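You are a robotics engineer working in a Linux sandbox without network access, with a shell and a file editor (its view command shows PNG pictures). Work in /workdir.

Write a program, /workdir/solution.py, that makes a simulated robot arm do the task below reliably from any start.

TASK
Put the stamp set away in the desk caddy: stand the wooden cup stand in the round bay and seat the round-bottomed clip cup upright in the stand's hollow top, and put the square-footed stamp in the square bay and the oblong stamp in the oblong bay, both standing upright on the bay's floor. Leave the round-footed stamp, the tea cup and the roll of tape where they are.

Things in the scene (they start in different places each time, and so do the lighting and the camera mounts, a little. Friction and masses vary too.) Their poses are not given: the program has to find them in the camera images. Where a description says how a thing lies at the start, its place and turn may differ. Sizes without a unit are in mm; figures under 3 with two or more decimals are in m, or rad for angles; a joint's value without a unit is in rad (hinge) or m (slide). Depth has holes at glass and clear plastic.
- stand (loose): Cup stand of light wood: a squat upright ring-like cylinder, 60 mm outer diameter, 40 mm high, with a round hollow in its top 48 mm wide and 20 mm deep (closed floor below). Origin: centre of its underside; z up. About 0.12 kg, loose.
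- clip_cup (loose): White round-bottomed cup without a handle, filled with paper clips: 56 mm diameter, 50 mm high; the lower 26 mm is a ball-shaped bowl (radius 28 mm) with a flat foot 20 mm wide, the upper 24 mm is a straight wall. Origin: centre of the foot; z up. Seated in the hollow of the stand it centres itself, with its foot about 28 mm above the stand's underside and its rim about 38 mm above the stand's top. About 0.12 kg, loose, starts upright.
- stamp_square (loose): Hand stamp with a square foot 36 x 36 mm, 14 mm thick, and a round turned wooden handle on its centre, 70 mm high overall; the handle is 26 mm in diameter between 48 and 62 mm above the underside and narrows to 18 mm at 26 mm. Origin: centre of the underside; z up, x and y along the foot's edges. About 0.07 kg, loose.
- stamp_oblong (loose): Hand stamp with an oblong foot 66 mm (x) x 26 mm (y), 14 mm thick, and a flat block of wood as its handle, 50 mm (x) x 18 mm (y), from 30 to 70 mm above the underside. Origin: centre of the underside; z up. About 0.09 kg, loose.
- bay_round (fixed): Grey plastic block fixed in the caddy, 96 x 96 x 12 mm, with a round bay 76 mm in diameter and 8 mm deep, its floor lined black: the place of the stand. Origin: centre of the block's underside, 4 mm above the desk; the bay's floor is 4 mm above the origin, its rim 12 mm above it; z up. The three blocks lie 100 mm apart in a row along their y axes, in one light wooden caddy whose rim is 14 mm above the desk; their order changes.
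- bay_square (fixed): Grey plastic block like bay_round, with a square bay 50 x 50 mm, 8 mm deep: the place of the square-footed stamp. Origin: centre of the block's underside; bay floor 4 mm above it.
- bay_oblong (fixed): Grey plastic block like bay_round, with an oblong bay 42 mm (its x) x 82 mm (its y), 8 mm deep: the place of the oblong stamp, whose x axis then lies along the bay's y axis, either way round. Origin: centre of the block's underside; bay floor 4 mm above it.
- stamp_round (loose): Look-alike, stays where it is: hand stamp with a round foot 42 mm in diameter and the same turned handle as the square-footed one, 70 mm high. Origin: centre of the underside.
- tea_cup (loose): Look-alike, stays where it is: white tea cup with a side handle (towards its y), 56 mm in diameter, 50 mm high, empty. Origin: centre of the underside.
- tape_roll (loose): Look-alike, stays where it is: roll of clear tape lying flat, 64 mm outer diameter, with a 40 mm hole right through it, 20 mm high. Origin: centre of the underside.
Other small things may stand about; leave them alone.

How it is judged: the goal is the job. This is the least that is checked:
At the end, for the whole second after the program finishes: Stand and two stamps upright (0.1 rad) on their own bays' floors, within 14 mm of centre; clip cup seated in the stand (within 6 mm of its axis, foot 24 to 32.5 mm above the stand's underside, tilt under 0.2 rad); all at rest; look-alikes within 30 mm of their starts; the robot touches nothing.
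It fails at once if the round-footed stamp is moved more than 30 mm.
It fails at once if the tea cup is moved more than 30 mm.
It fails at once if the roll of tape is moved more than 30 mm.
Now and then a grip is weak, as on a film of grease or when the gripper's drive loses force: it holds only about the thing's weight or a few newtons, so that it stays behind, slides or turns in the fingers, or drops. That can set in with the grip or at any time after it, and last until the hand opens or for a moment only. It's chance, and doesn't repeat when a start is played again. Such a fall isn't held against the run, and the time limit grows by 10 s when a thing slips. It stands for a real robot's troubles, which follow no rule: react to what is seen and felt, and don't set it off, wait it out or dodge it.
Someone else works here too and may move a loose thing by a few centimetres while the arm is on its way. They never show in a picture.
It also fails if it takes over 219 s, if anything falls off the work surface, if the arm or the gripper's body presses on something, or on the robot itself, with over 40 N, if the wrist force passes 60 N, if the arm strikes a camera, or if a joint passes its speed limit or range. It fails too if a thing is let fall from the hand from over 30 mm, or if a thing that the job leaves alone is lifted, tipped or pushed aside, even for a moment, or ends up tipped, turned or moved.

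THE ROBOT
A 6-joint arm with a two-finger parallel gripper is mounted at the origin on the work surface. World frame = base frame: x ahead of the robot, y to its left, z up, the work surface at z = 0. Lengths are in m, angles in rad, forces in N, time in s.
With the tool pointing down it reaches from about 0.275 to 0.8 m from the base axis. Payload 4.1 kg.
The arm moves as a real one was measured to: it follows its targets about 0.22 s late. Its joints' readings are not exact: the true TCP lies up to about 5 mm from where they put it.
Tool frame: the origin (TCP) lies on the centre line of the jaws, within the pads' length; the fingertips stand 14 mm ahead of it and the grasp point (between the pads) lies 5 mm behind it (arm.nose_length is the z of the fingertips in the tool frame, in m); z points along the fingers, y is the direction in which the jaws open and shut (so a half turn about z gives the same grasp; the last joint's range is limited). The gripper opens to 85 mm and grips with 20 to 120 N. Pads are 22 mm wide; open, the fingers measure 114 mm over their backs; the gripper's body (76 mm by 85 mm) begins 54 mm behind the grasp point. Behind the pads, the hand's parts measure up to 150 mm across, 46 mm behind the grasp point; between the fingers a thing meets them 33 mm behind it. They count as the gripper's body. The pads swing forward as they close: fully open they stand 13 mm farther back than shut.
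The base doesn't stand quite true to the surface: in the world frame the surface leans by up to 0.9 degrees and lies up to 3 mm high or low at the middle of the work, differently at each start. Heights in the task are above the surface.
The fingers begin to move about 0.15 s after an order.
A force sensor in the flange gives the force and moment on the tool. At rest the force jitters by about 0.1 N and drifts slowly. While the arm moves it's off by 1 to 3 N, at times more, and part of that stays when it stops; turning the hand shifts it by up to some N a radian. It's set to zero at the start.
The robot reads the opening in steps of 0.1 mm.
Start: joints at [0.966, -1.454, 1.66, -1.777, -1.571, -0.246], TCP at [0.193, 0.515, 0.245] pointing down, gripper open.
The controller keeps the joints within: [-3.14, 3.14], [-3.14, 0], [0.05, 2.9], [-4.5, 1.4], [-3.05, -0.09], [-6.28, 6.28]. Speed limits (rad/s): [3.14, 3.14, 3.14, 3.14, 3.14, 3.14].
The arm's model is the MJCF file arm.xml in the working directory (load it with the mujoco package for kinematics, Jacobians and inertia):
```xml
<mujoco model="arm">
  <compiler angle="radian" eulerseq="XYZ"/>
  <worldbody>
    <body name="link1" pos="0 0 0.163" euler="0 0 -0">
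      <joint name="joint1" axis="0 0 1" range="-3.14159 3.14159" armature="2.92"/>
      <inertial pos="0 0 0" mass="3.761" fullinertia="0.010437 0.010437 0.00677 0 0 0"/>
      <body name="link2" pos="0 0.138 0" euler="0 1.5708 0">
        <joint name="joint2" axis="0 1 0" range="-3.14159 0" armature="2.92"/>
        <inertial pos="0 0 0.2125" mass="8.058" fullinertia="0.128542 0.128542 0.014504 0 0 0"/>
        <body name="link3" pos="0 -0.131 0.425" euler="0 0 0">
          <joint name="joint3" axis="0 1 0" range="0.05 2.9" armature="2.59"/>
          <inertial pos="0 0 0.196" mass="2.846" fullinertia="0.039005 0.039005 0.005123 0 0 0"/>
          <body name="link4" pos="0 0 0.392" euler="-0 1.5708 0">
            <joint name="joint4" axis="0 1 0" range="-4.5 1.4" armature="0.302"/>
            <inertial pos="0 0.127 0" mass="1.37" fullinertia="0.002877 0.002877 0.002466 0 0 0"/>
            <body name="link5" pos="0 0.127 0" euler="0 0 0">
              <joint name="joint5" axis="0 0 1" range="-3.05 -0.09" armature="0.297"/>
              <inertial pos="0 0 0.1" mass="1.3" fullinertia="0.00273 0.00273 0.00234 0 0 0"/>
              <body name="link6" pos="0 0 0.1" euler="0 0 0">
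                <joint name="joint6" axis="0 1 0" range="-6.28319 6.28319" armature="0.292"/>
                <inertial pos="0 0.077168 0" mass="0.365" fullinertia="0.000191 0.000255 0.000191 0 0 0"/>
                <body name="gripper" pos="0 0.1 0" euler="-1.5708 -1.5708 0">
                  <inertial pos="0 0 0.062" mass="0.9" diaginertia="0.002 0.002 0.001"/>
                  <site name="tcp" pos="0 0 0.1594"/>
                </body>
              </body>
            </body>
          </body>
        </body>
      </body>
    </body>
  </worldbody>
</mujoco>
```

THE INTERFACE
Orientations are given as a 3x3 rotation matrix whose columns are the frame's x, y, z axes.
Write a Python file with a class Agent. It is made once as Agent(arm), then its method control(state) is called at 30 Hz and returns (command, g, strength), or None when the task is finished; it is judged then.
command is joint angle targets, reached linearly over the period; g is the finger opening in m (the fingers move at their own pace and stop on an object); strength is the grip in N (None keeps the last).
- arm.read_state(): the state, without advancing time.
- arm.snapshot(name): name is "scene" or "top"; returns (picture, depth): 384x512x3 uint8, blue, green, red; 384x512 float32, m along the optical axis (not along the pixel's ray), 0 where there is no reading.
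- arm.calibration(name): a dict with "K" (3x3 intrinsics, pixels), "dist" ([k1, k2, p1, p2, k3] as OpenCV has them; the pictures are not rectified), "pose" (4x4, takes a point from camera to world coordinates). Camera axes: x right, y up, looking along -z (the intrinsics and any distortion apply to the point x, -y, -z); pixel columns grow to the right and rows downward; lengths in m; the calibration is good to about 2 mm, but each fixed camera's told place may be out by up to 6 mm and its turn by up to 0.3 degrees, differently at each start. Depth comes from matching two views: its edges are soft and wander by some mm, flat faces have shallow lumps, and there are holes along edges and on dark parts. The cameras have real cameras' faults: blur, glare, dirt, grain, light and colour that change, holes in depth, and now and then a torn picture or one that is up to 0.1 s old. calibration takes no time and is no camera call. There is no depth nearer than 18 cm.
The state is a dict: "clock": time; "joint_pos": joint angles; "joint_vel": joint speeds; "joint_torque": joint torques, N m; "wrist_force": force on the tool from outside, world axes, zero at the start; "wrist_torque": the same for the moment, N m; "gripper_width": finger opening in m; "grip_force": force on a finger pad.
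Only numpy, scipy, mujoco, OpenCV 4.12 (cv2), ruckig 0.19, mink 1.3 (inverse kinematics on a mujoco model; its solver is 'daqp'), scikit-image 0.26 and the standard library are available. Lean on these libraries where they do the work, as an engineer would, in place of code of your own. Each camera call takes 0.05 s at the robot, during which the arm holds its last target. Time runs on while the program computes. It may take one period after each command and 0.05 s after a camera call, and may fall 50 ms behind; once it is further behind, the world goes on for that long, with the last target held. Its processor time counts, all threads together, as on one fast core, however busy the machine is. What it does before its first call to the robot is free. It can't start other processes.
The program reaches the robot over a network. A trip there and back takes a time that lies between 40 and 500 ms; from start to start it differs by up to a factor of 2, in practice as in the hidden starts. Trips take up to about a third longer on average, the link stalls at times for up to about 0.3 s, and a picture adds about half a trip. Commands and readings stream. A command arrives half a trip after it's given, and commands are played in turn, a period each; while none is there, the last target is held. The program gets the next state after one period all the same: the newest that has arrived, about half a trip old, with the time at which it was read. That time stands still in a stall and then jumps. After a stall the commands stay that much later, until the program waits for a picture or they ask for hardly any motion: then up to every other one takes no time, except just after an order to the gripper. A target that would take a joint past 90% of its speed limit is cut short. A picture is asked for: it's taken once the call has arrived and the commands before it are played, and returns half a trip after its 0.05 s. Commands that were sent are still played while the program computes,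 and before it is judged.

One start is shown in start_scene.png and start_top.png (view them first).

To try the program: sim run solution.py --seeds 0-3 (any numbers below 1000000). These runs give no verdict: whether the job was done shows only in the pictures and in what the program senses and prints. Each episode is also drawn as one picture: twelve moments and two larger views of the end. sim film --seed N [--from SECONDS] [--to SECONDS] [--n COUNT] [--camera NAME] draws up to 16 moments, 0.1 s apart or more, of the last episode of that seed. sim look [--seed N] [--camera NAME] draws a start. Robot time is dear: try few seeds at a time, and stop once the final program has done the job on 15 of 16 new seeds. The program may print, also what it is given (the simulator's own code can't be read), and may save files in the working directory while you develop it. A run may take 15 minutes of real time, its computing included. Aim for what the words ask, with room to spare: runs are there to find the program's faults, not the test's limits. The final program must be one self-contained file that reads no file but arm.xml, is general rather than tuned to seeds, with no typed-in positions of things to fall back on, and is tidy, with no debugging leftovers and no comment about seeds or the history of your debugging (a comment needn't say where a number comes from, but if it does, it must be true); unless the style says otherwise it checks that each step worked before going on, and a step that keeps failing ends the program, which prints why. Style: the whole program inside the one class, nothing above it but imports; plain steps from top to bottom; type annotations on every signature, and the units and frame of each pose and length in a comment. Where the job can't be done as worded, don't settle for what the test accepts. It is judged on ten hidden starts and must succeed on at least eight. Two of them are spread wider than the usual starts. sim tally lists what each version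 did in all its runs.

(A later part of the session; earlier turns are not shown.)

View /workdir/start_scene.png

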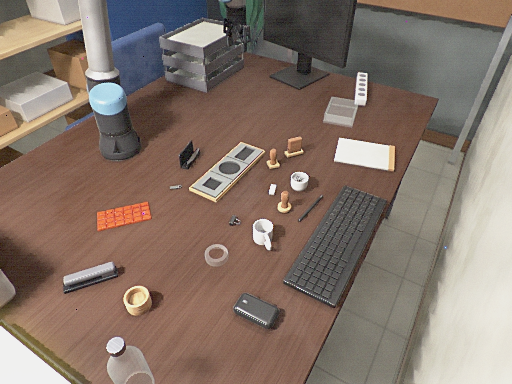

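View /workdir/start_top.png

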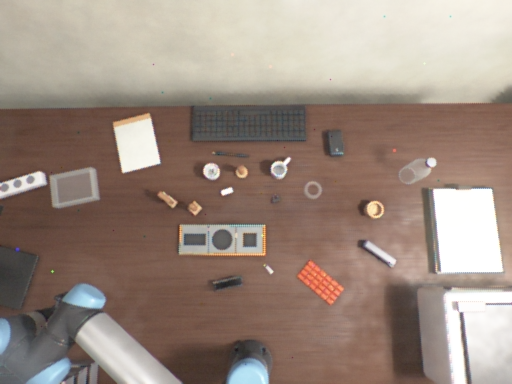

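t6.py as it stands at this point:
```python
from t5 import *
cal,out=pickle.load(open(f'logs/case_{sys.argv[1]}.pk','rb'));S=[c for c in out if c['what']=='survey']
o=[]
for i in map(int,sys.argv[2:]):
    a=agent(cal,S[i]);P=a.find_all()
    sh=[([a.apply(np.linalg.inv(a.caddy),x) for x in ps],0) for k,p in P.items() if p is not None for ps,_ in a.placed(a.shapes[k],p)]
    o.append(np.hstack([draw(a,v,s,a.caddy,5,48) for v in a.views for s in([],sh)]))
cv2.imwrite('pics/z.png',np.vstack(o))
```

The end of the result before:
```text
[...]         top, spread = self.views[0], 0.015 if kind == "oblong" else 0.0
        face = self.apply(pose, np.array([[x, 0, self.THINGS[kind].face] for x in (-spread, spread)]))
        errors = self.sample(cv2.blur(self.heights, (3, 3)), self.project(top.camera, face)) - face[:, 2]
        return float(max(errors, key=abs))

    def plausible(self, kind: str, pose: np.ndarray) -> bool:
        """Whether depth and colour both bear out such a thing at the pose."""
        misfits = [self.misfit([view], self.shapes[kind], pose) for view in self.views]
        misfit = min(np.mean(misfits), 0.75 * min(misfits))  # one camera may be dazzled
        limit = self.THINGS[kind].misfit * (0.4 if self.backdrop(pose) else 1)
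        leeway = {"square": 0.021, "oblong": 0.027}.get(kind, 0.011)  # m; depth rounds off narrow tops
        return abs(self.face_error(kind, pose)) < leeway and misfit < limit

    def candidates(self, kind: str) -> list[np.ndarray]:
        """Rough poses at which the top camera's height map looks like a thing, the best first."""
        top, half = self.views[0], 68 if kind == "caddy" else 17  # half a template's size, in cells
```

```bash
cd /workdir; sim run solution.py --seeds 200-207 > f1.txt; sed 's/^    //' f1.txt | grep -v -e printed -e 'set down' -e 'calibration: done' | cut -c1-220
```

```text
seed 200: ran (138.88 s, 11.22 s of it while the program computed)
  peaks (forces smoothed over 0.04 s; joint_speed as a share of its limit): {'wrist_N': 14.76, 'joint_speed': 0.51}
135.6 s  Done: all four things are seen in their places.
seed 201: ran (141.78 s, 11.22 s of it while the program computed)
  peaks (forces smoothed over 0.04 s; joint_speed as a share of its limit): {'wrist_N': 19.57, 'joint_speed': 0.5}
138.3 s  Done: all four things are seen in their places.
seed 202: ran (128.82 s, 12.76 s of it while the program computed)
  peaks (forces smoothed over 0.04 s; joint_speed as a share of its limit): {'wrist_N': 13.73, 'joint_speed': 0.5}
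122.1 s  square: not found standing anywhere
125.4 s  Done: all four things are seen in their places.
seed 203: ran (145.14 s, 13.19 s of it while the program computed)
  peaks (forces smoothed over 0.04 s; joint_speed as a share of its limit): {'wrist_N': 23.11, 'joint_speed': 0.51}; upsets: ['stand was moved 23 mm at 7.4 s']
 12.9 s  calibration: something was moved
 52.8 s  stand: stood 8 mm early
141.2 s  Done: all four things are seen in their places.
seed 204: ran (141.85 s, 11.05 s of it while the program computed)
  peaks (forces smoothed over 0.04 s; joint_speed as a share of its limit): {'wrist_N': 19.42, 'joint_speed': 0.51}
138.6 s  Done: all four things are seen in their places.
seed 205: ran (154.28 s, 12.04 s of it while the program computed)
  peaks (forces smoothed over 0.04 s; joint_speed as a share of its limit): {'wrist_N': 28.19, 'joint_speed': 0.5}; upsets: ['stand was moved 21 mm at 8.3 s']
 14.4 s  calibration: something was moved
 75.6 s  cup: the grip holds only 5 N, gripping again
150.9 s  Done: all four things are seen in their places.
seed 206: ran (131.13 s, 12.47 s of it while the program computed)
  peaks (forces smoothed over 0.04 s; joint_speed as a share of its limit): {'wrist_N': 23.27, 'joint_speed': 0.5}; upsets: ['stand was moved 22 mm at 6.1 s']
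 10.9 s  calibration: something was moved
 23.1 s  stand: the grip holds only 5 N, gripping again
127.6 s  Done: all four things are seen in their places.
seed 207: ran (143.32 s, 12.15 s of it while the program computed)
  peaks (forces smoothed over 0.04 s; joint_speed as a share of its limit): {'wrist_N': 22.42, 'joint_speed': 0.51}; upsets: ['stand was moved 16 mm at 6.8 s']
 12.3 s  calibration: something was moved
140.1 s  Done: all four things are seen in their places.
seed 200 drawn, picture: /workdir/pics/film_70_200.png
seed 201 drawn, picture: /workdir/pics/film_70_201.png
seed 202 drawn, picture: /workdir/pics/film_70_202.png
seed 203 drawn, picture: /workdir/pics/film_70_203.png
seed 204 drawn, picture: /workdir/pics/film_70_204.png
seed 205 drawn, picture: /workdir/pics/film_70_205.png
seed 206 drawn, picture: /workdir/pics/film_70_206.png
seed 207 drawn, picture: /workdir/pics/film_70_207.png
8 run
```

```bash
cd /workdir; cat > ends.py <<'E'
import cv2,numpy as np,sys,glob
o=[]
for s in range(int(sys.argv[1]),int(sys.argv[2])+1):
    im=cv2.imread(sorted(glob.glob(f'pics/film_*_{s}.png'))[-1])
    t=cv2.resize(im[675+150:675+320,130:470],None,fx=1.76,fy=1.76,interpolation=cv2.INTER_CUBIC)[:299]
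    c=cv2.resize(im[675+135:675+295,750:950],None,fx=1.87,fy=1.87,interpolation=cv2.INTER_CUBIC)[:299]
    x=np.hstack([t,c]);cv2.putText(x,str(s),(5,22),0,.8,(0,255,255),2);o.append(x)
cv2.imwrite('pics/z.png',np.vstack([np.hstack(o[i:i+2]) for i in range(0,len(o),2)]))
E
python ends.py 200 207; sim film --seed 203 --from 42 --to 56 --n 12
```

View /workdir/pics/z.png

```text
picture: /workdir/pics/part_0_203.png
```

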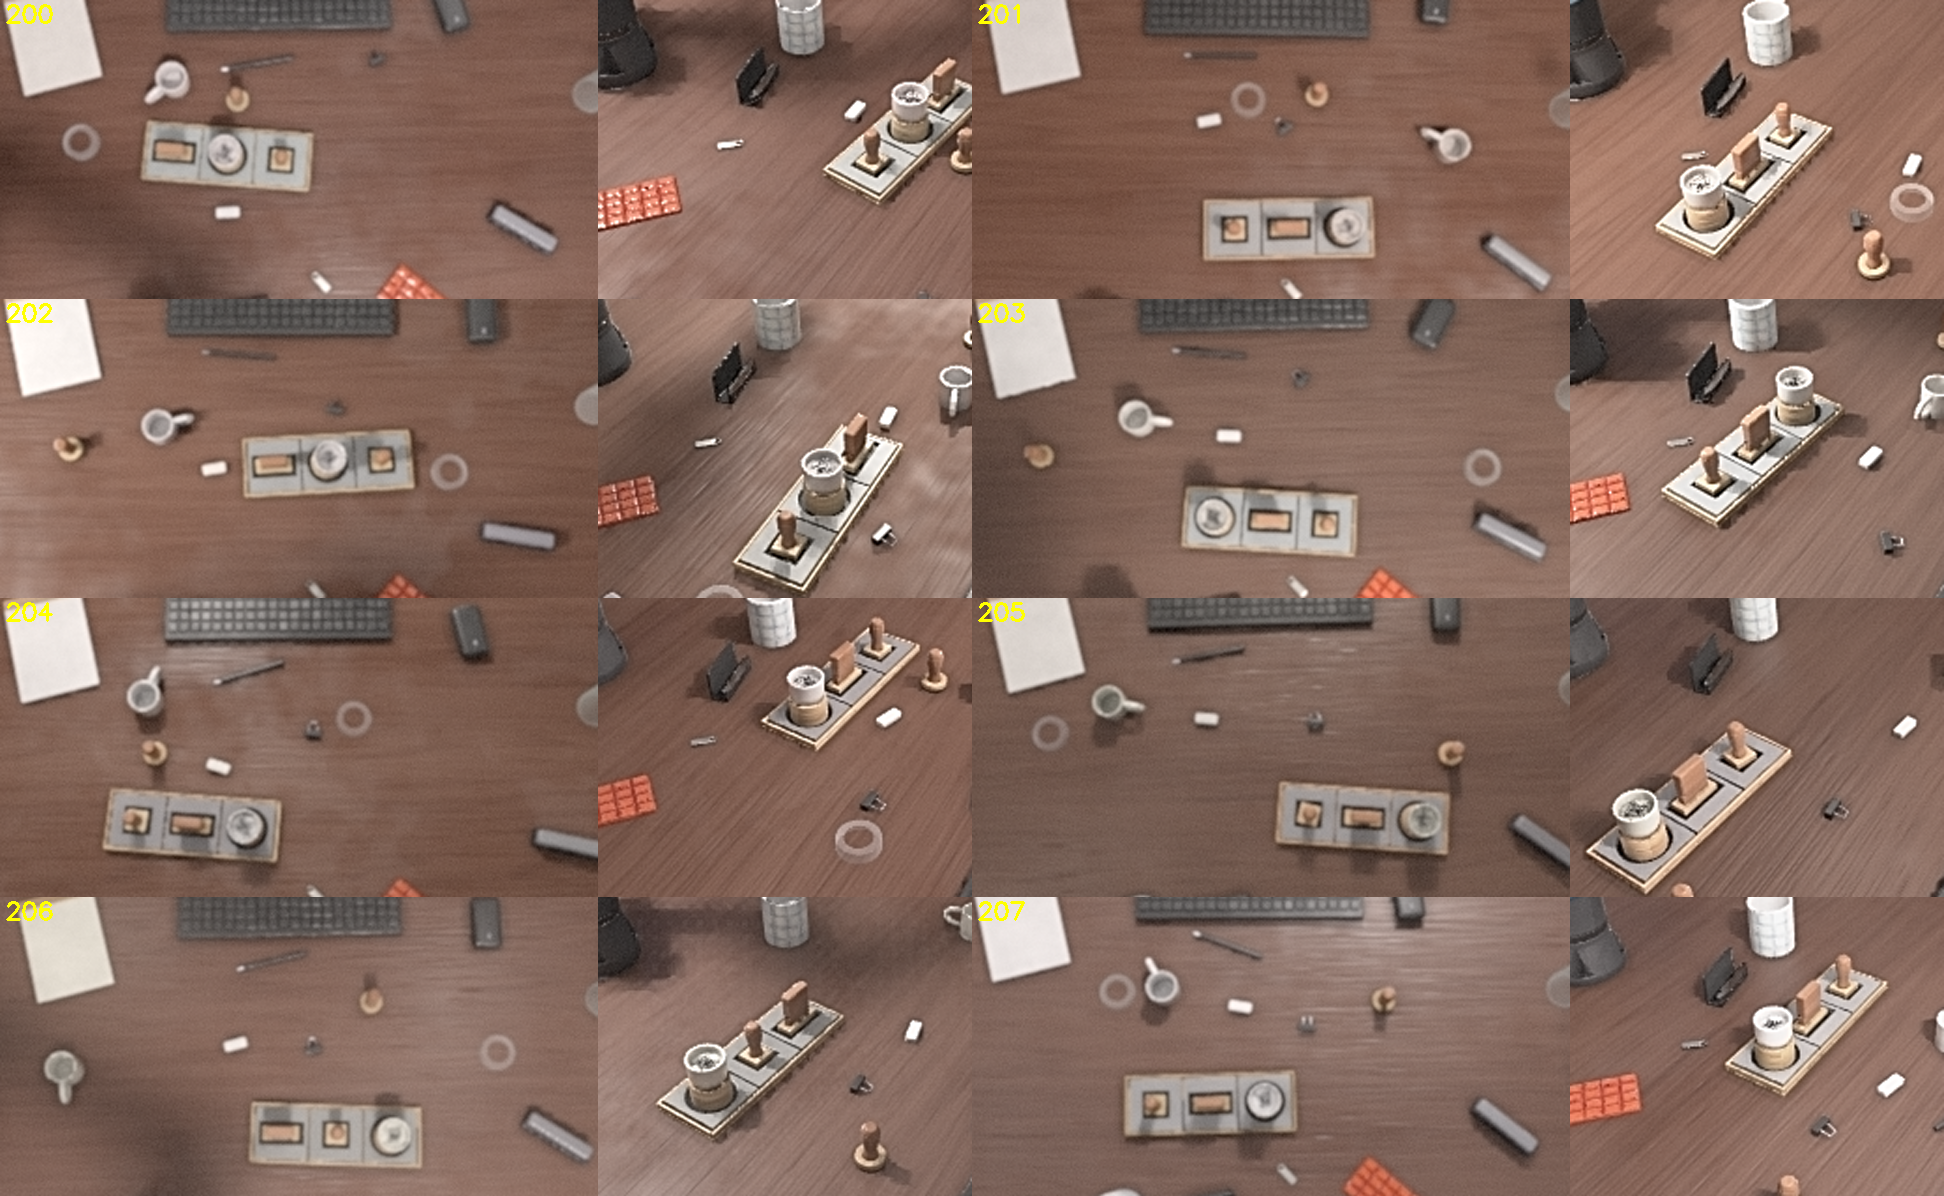

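```bash
cd /workdir; sim run solution.py --seeds 208-215 > f2.txt; sed 's/^    //' f2.txt | grep -v -e printed -e 'set down' -e 'calibration: done' -e drawn | cut -c1-220; python ends.py 208 215; python - <<'E'
import cv2,numpy as np,glob
o=[]
for s in range(200,216):
    im=cv2.imread(sorted(glob.glob(f'pics/film_*_{s}.png'))[-1]).astype('f4');a=cv2.GaussianBlur(im[:225,:300],None,.7);b=cv2.GaussianBlur(im[450:675,900:],None,.7)
    d=(b-a).mean(-1);x=a*.45;x[...,2]+=np.clip(-d-6,0,99)*6;x[...,1]+=np.clip(d-6,0,99)*6
    x=cv2.resize(x.clip(0,255).astype('u1')[40:200,50:250],None,fx=2.3,fy=2.3);cv2.putText(x,str(s),(5,22),0,.8,(0,255,255),2);o.append(x)
cv2.imwrite('pics/diff.png',np.vstack([np.hstack(o[i:i+4]) for i in range(0,16,4)]))
E
```

View /workdir/pics/z.png

View /workdir/pics/diff.png

```text
seed 208: ran (133.37 s, 13.06 s of it while the program computed)
  peaks (forces smoothed over 0.04 s; joint_speed as a share of its limit): {'wrist_N': 18.34, 'joint_speed': 0.51}
 12.1 s  calibration: something was moved
130.3 s  Done: all four things are seen in their places.
seed 209: ran (131.69 s, 10.78 s of it while the program computed)
  peaks (forces smoothed over 0.04 s; joint_speed as a share of its limit): {'wrist_N': 17.41, 'joint_speed': 0.51}
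128.4 s  Done: all four things are seen in their places.
seed 210: ran (129.66 s, 12.19 s of it while the program computed)
  peaks (forces smoothed over 0.04 s; joint_speed as a share of its limit): {'wrist_N': 15.28, 'joint_speed': 0.5}; upsets: ['stand was moved 23 mm at 6.6 s']
 11.8 s  calibration: something was moved
 36.9 s  stand: the grip holds only 3 N, gripping again
126.4 s  Done: all four things are seen in their places.
seed 211: ran (130.04 s, 11.97 s of it while the program computed)
  peaks (forces smoothed over 0.04 s; joint_speed as a share of its limit): {'wrist_N': 17.18, 'joint_speed': 0.51}; upsets: ['stand was moved 22 mm at 6.8 s']
 12.2 s  calibration: something was moved
126.8 s  Done: all four things are seen in their places.
seed 212: ran (118.37 s, 10.39 s of it while the program computed)
  peaks (forces smoothed over 0.04 s; joint_speed as a share of its limit): {'wrist_N': 23.71, 'joint_speed': 0.5}
115.4 s  Done: all four things are seen in their places.
seed 213: ran (141.6 s, 10.74 s of it while the program computed)
  peaks (forces smoothed over 0.04 s; joint_speed as a share of its limit): {'wrist_N': 20.36, 'joint_speed': 0.5}
 62.3 s  cup: the grip holds only 10 N, gripping again
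138.1 s  Done: all four things are seen in their places.
seed 214: ran (142.72 s, 12.72 s of it while the program computed)
  peaks (forces smoothed over 0.04 s; joint_speed as a share of its limit): {'wrist_N': 23.74, 'joint_speed': 0.51}; upsets: ['stand was moved 24 mm at 6.8 s']
 11.8 s  calibration: something was moved
 24.4 s  stand: the grip holds only 2 N, gripping again
139.4 s  Done: all four things are seen in their places.
seed 215: ran (141.45 s, 12.27 s of it while the program computed)
  peaks (forces smoothed over 0.04 s; joint_speed as a share of its limit): {'wrist_N': 16.96, 'joint_speed': 0.5}; upsets: ['stand was moved 25 mm at 7.5 s']
 13.3 s  calibration: something was moved
138.0 s  Done: all four things are seen in their places.
8 run
```

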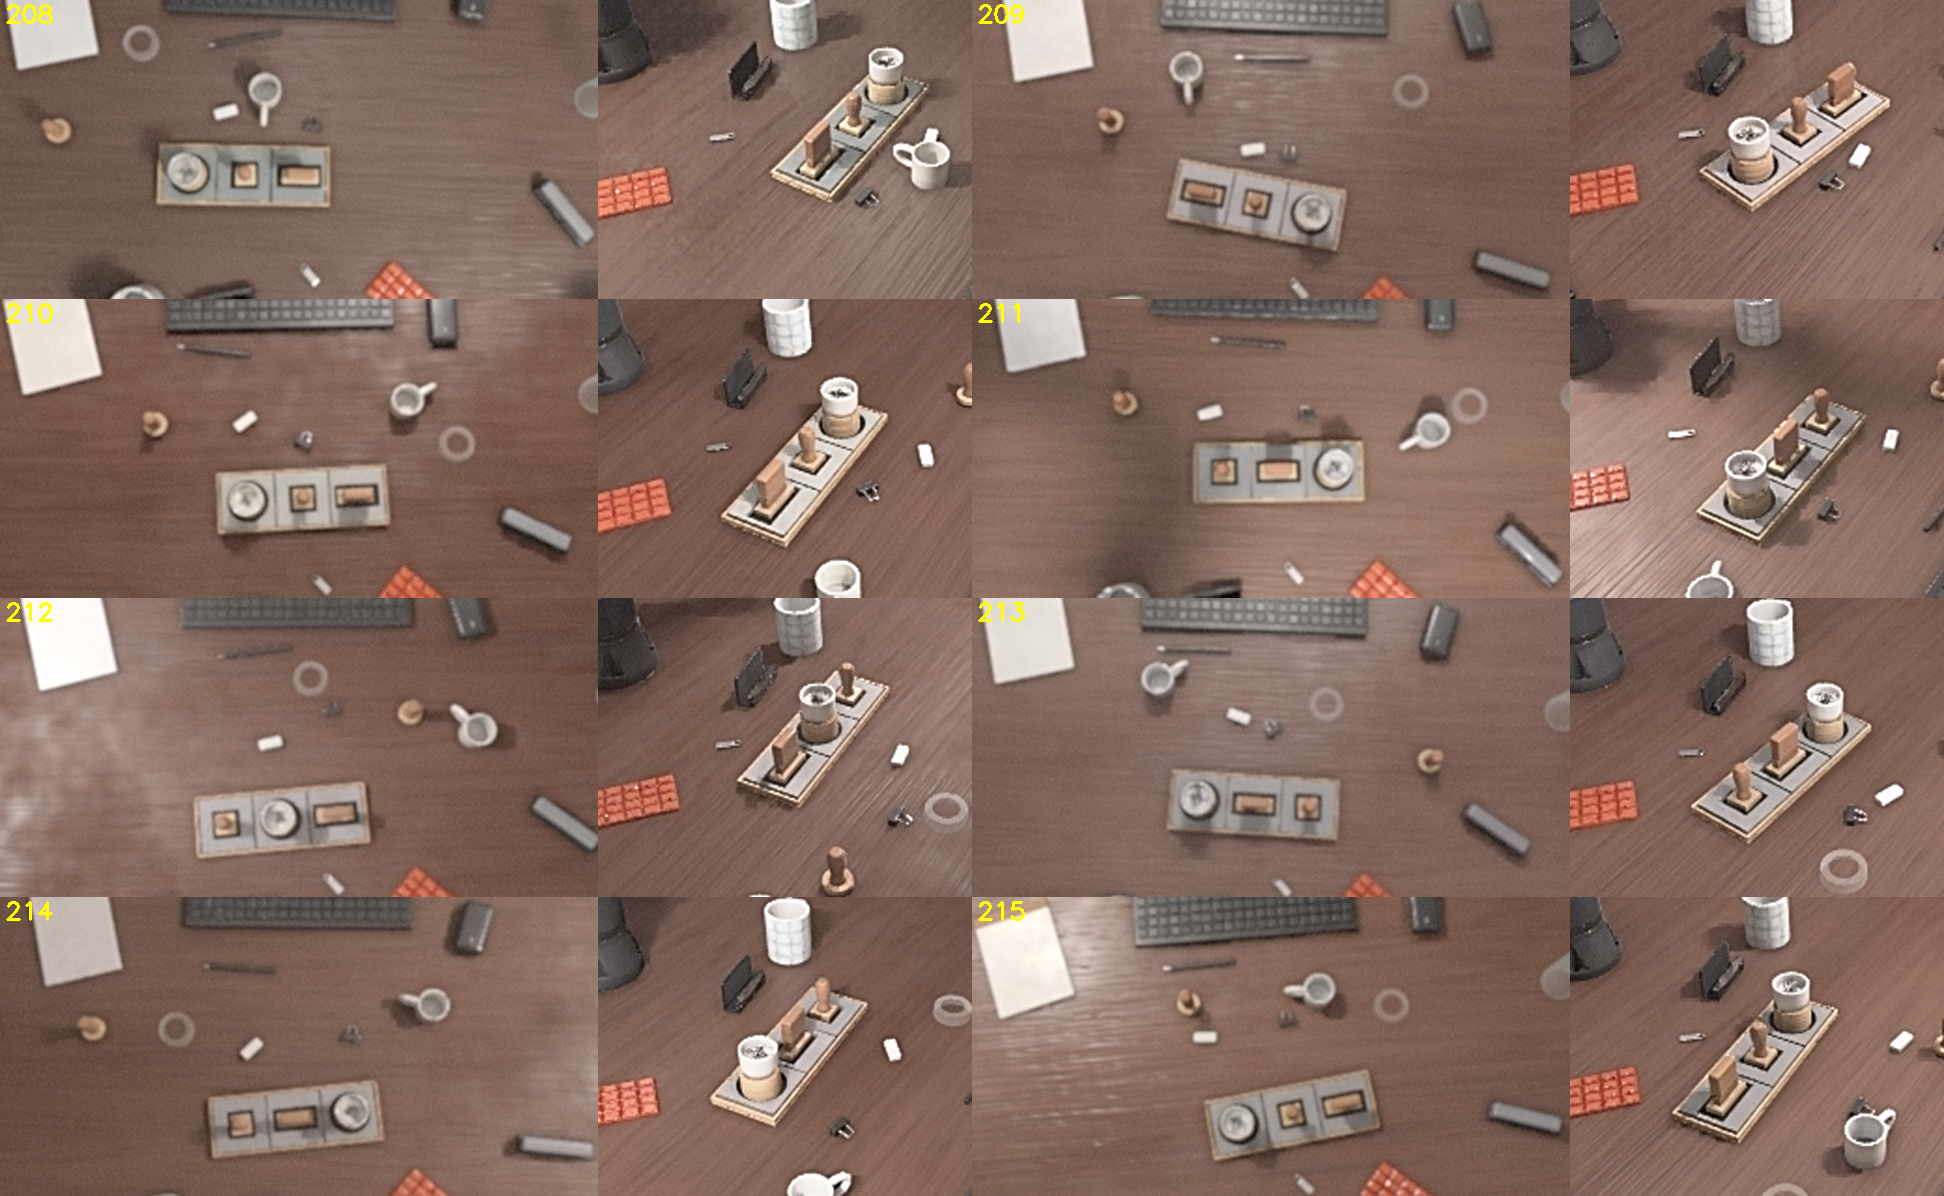

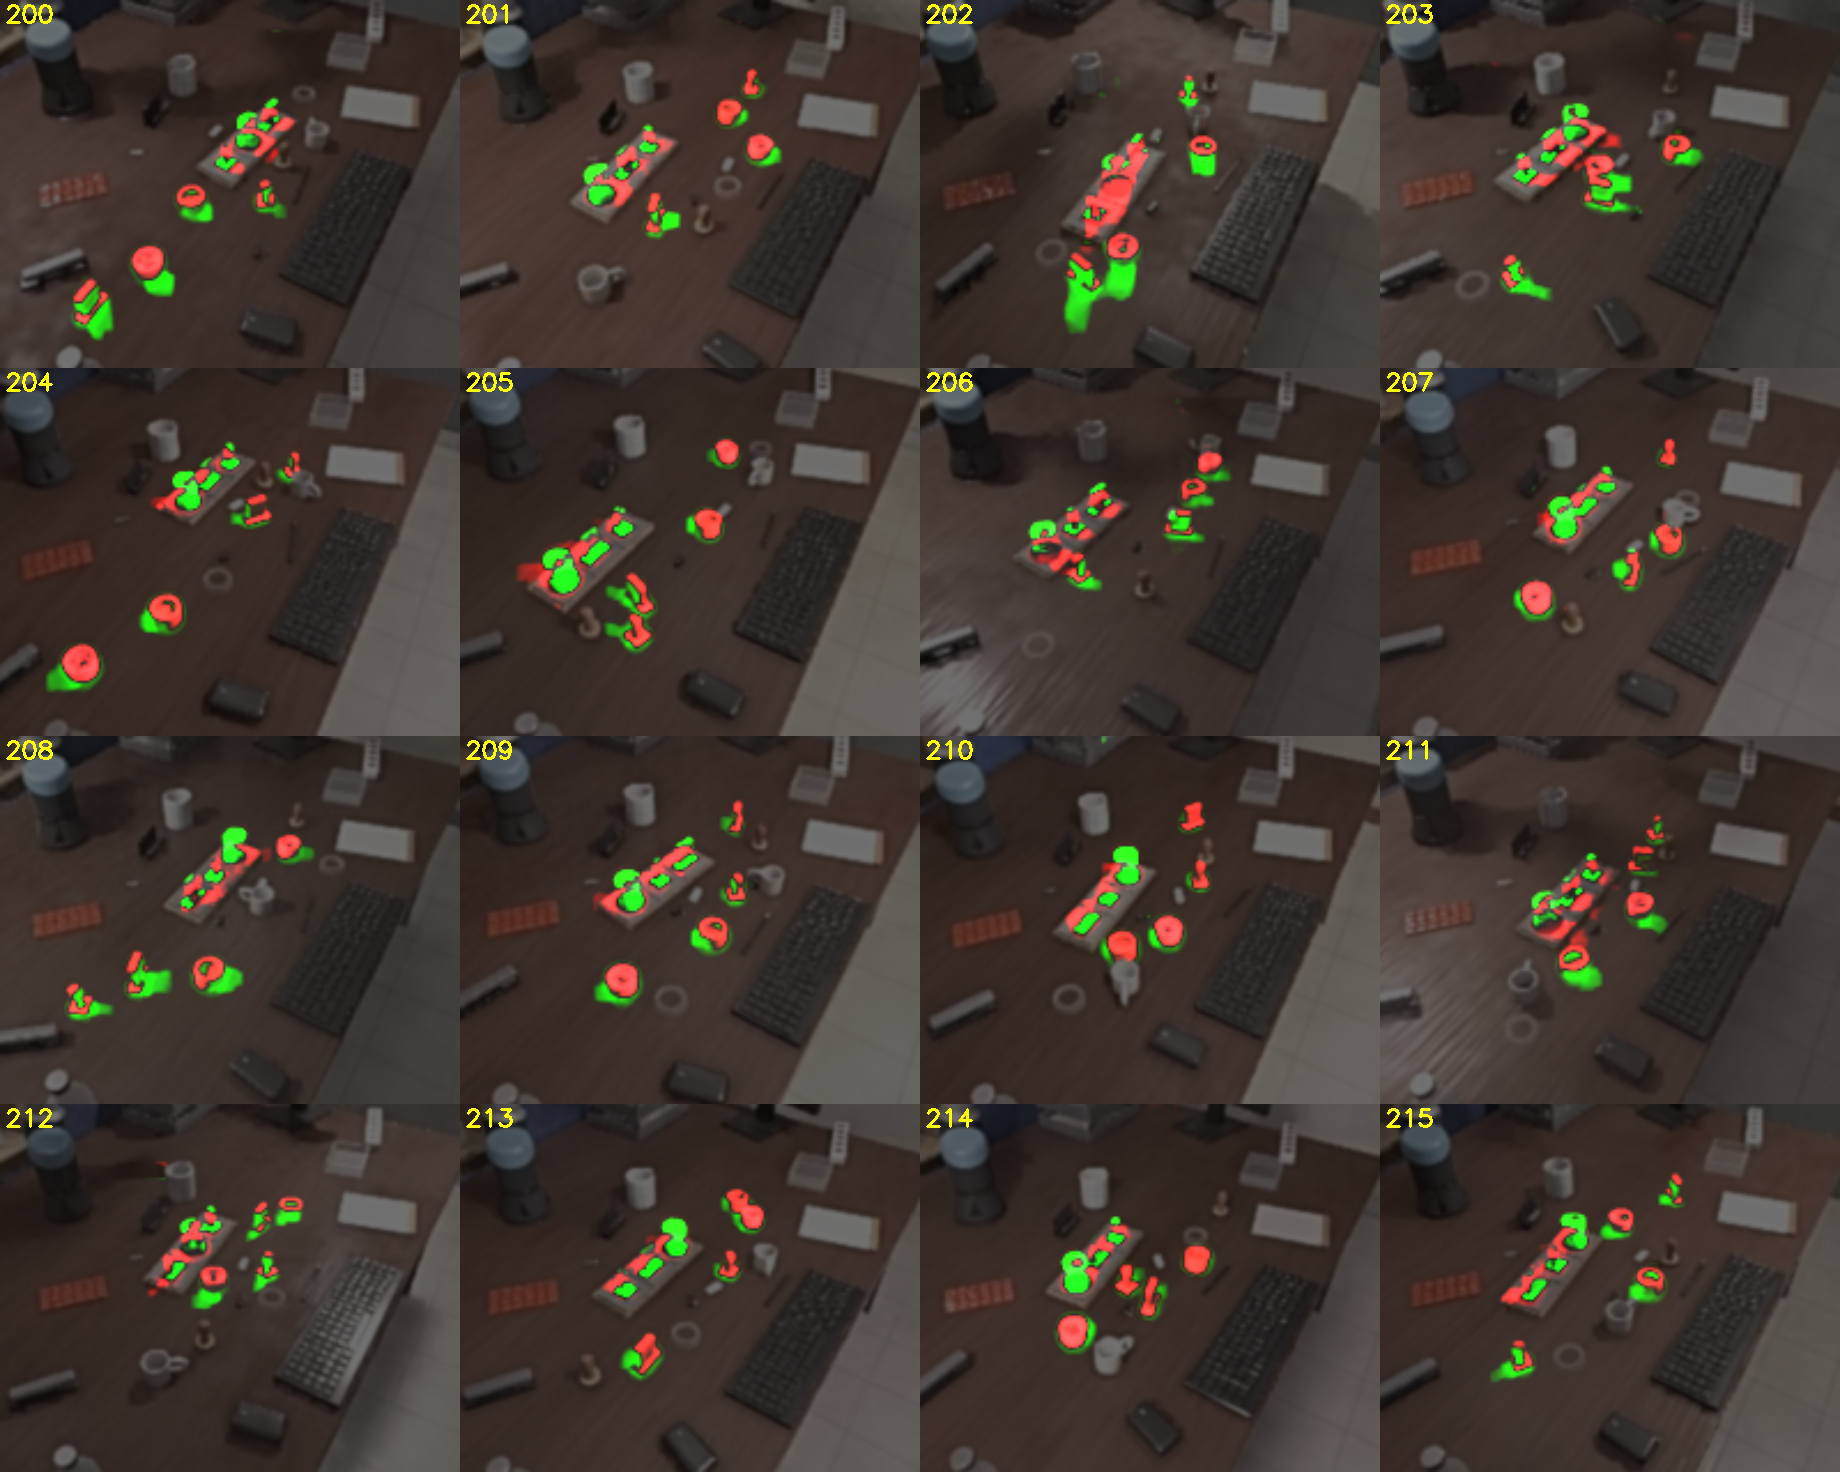

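```bash
cd /workdir; grep -n -i -e dbg -e verbose -e seed -e 'open(' solution.py; python - <<'E'
import ast
src=open('solution.py').read();t=ast.parse(src)
print({type(n).__name__ for n in t.body})
for f in ast.walk(t):
    if isinstance(f,ast.FunctionDef):
        if f.returns is None or any(a.annotation is None and a.arg!='self' for a in f.args.args): print('unannotated',f.name)
        if src.count(f.name)<2: print('unused',f.name)
for n in t.body[:-1]:
    for a in n.names:
        if src.count(a.asname or a.name)<2: print('unused import',a.name)
E
sim tally | tail -15; rm -rf logs data inj2*.py dev.py v1.py v2.py cases.pkl
```

```text
{'ClassDef', 'ImportFrom', 'Import'}
unused __init__
version 1, probe.py: 2 runs, on seeds 0-1; peak wrist force 0 N, highest fall 0 mm, largest shift of a thing to be left alone 0 mm
version 2, probe.py: 10 runs, on seeds 2-11; peak wrist force 0 N, highest fall 0 mm, largest shift of a thing to be left alone 0 mm
version 3, dev.py: 2 runs, on seeds 0-1; peak wrist force 60 N, highest fall 10 mm, largest shift of a thing to be left alone 0 mm
version 4, dev.py: 2 runs, on seeds 0-1; peak wrist force 24 N, highest fall 0 mm, largest shift of a thing to be left alone 0 mm
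version 5, dev.py: 6 runs, on seeds 2-7; peak wrist force 27 N, highest fall 0 mm, largest shift of a thing to be left alone 0 mm
version 6, dev.py: 8 runs, on seeds 8-15; peak wrist force 33 N, highest fall 0 mm, largest shift of a thing to be left alone 0 mm
version 7, probe.py: 28 runs, on seeds 100-127; peak wrist force 0 N, highest fall 0 mm, largest shift of a thing to be left alone 0 mm
version 8, inj20.py: 1 runs, on seeds 20; peak wrist force 18 N, highest fall 12 mm, largest shift of a thing to be left alone 0 mm
version 9, inj21.py: 1 runs, on seeds 21; peak wrist force 20 N, highest fall 15 mm, largest shift of a thing to be left alone 0 mm
version 10, inj22.py: 1 runs, on seeds 22; peak wrist force 28 N, highest fall 1 mm, largest shift of a thing to be left alone 0 mm
version 11, inj23.py: 1 runs, on seeds 23; peak wrist force 20 N, highest fall 1 mm, largest shift of a thing to be left alone 0 mm
version 12, solution.py as it stands: 16 runs, on seeds 200-215; peak wrist force 28 N, highest fall 0 mm, largest shift of a thing to be left alone 0 mm
```

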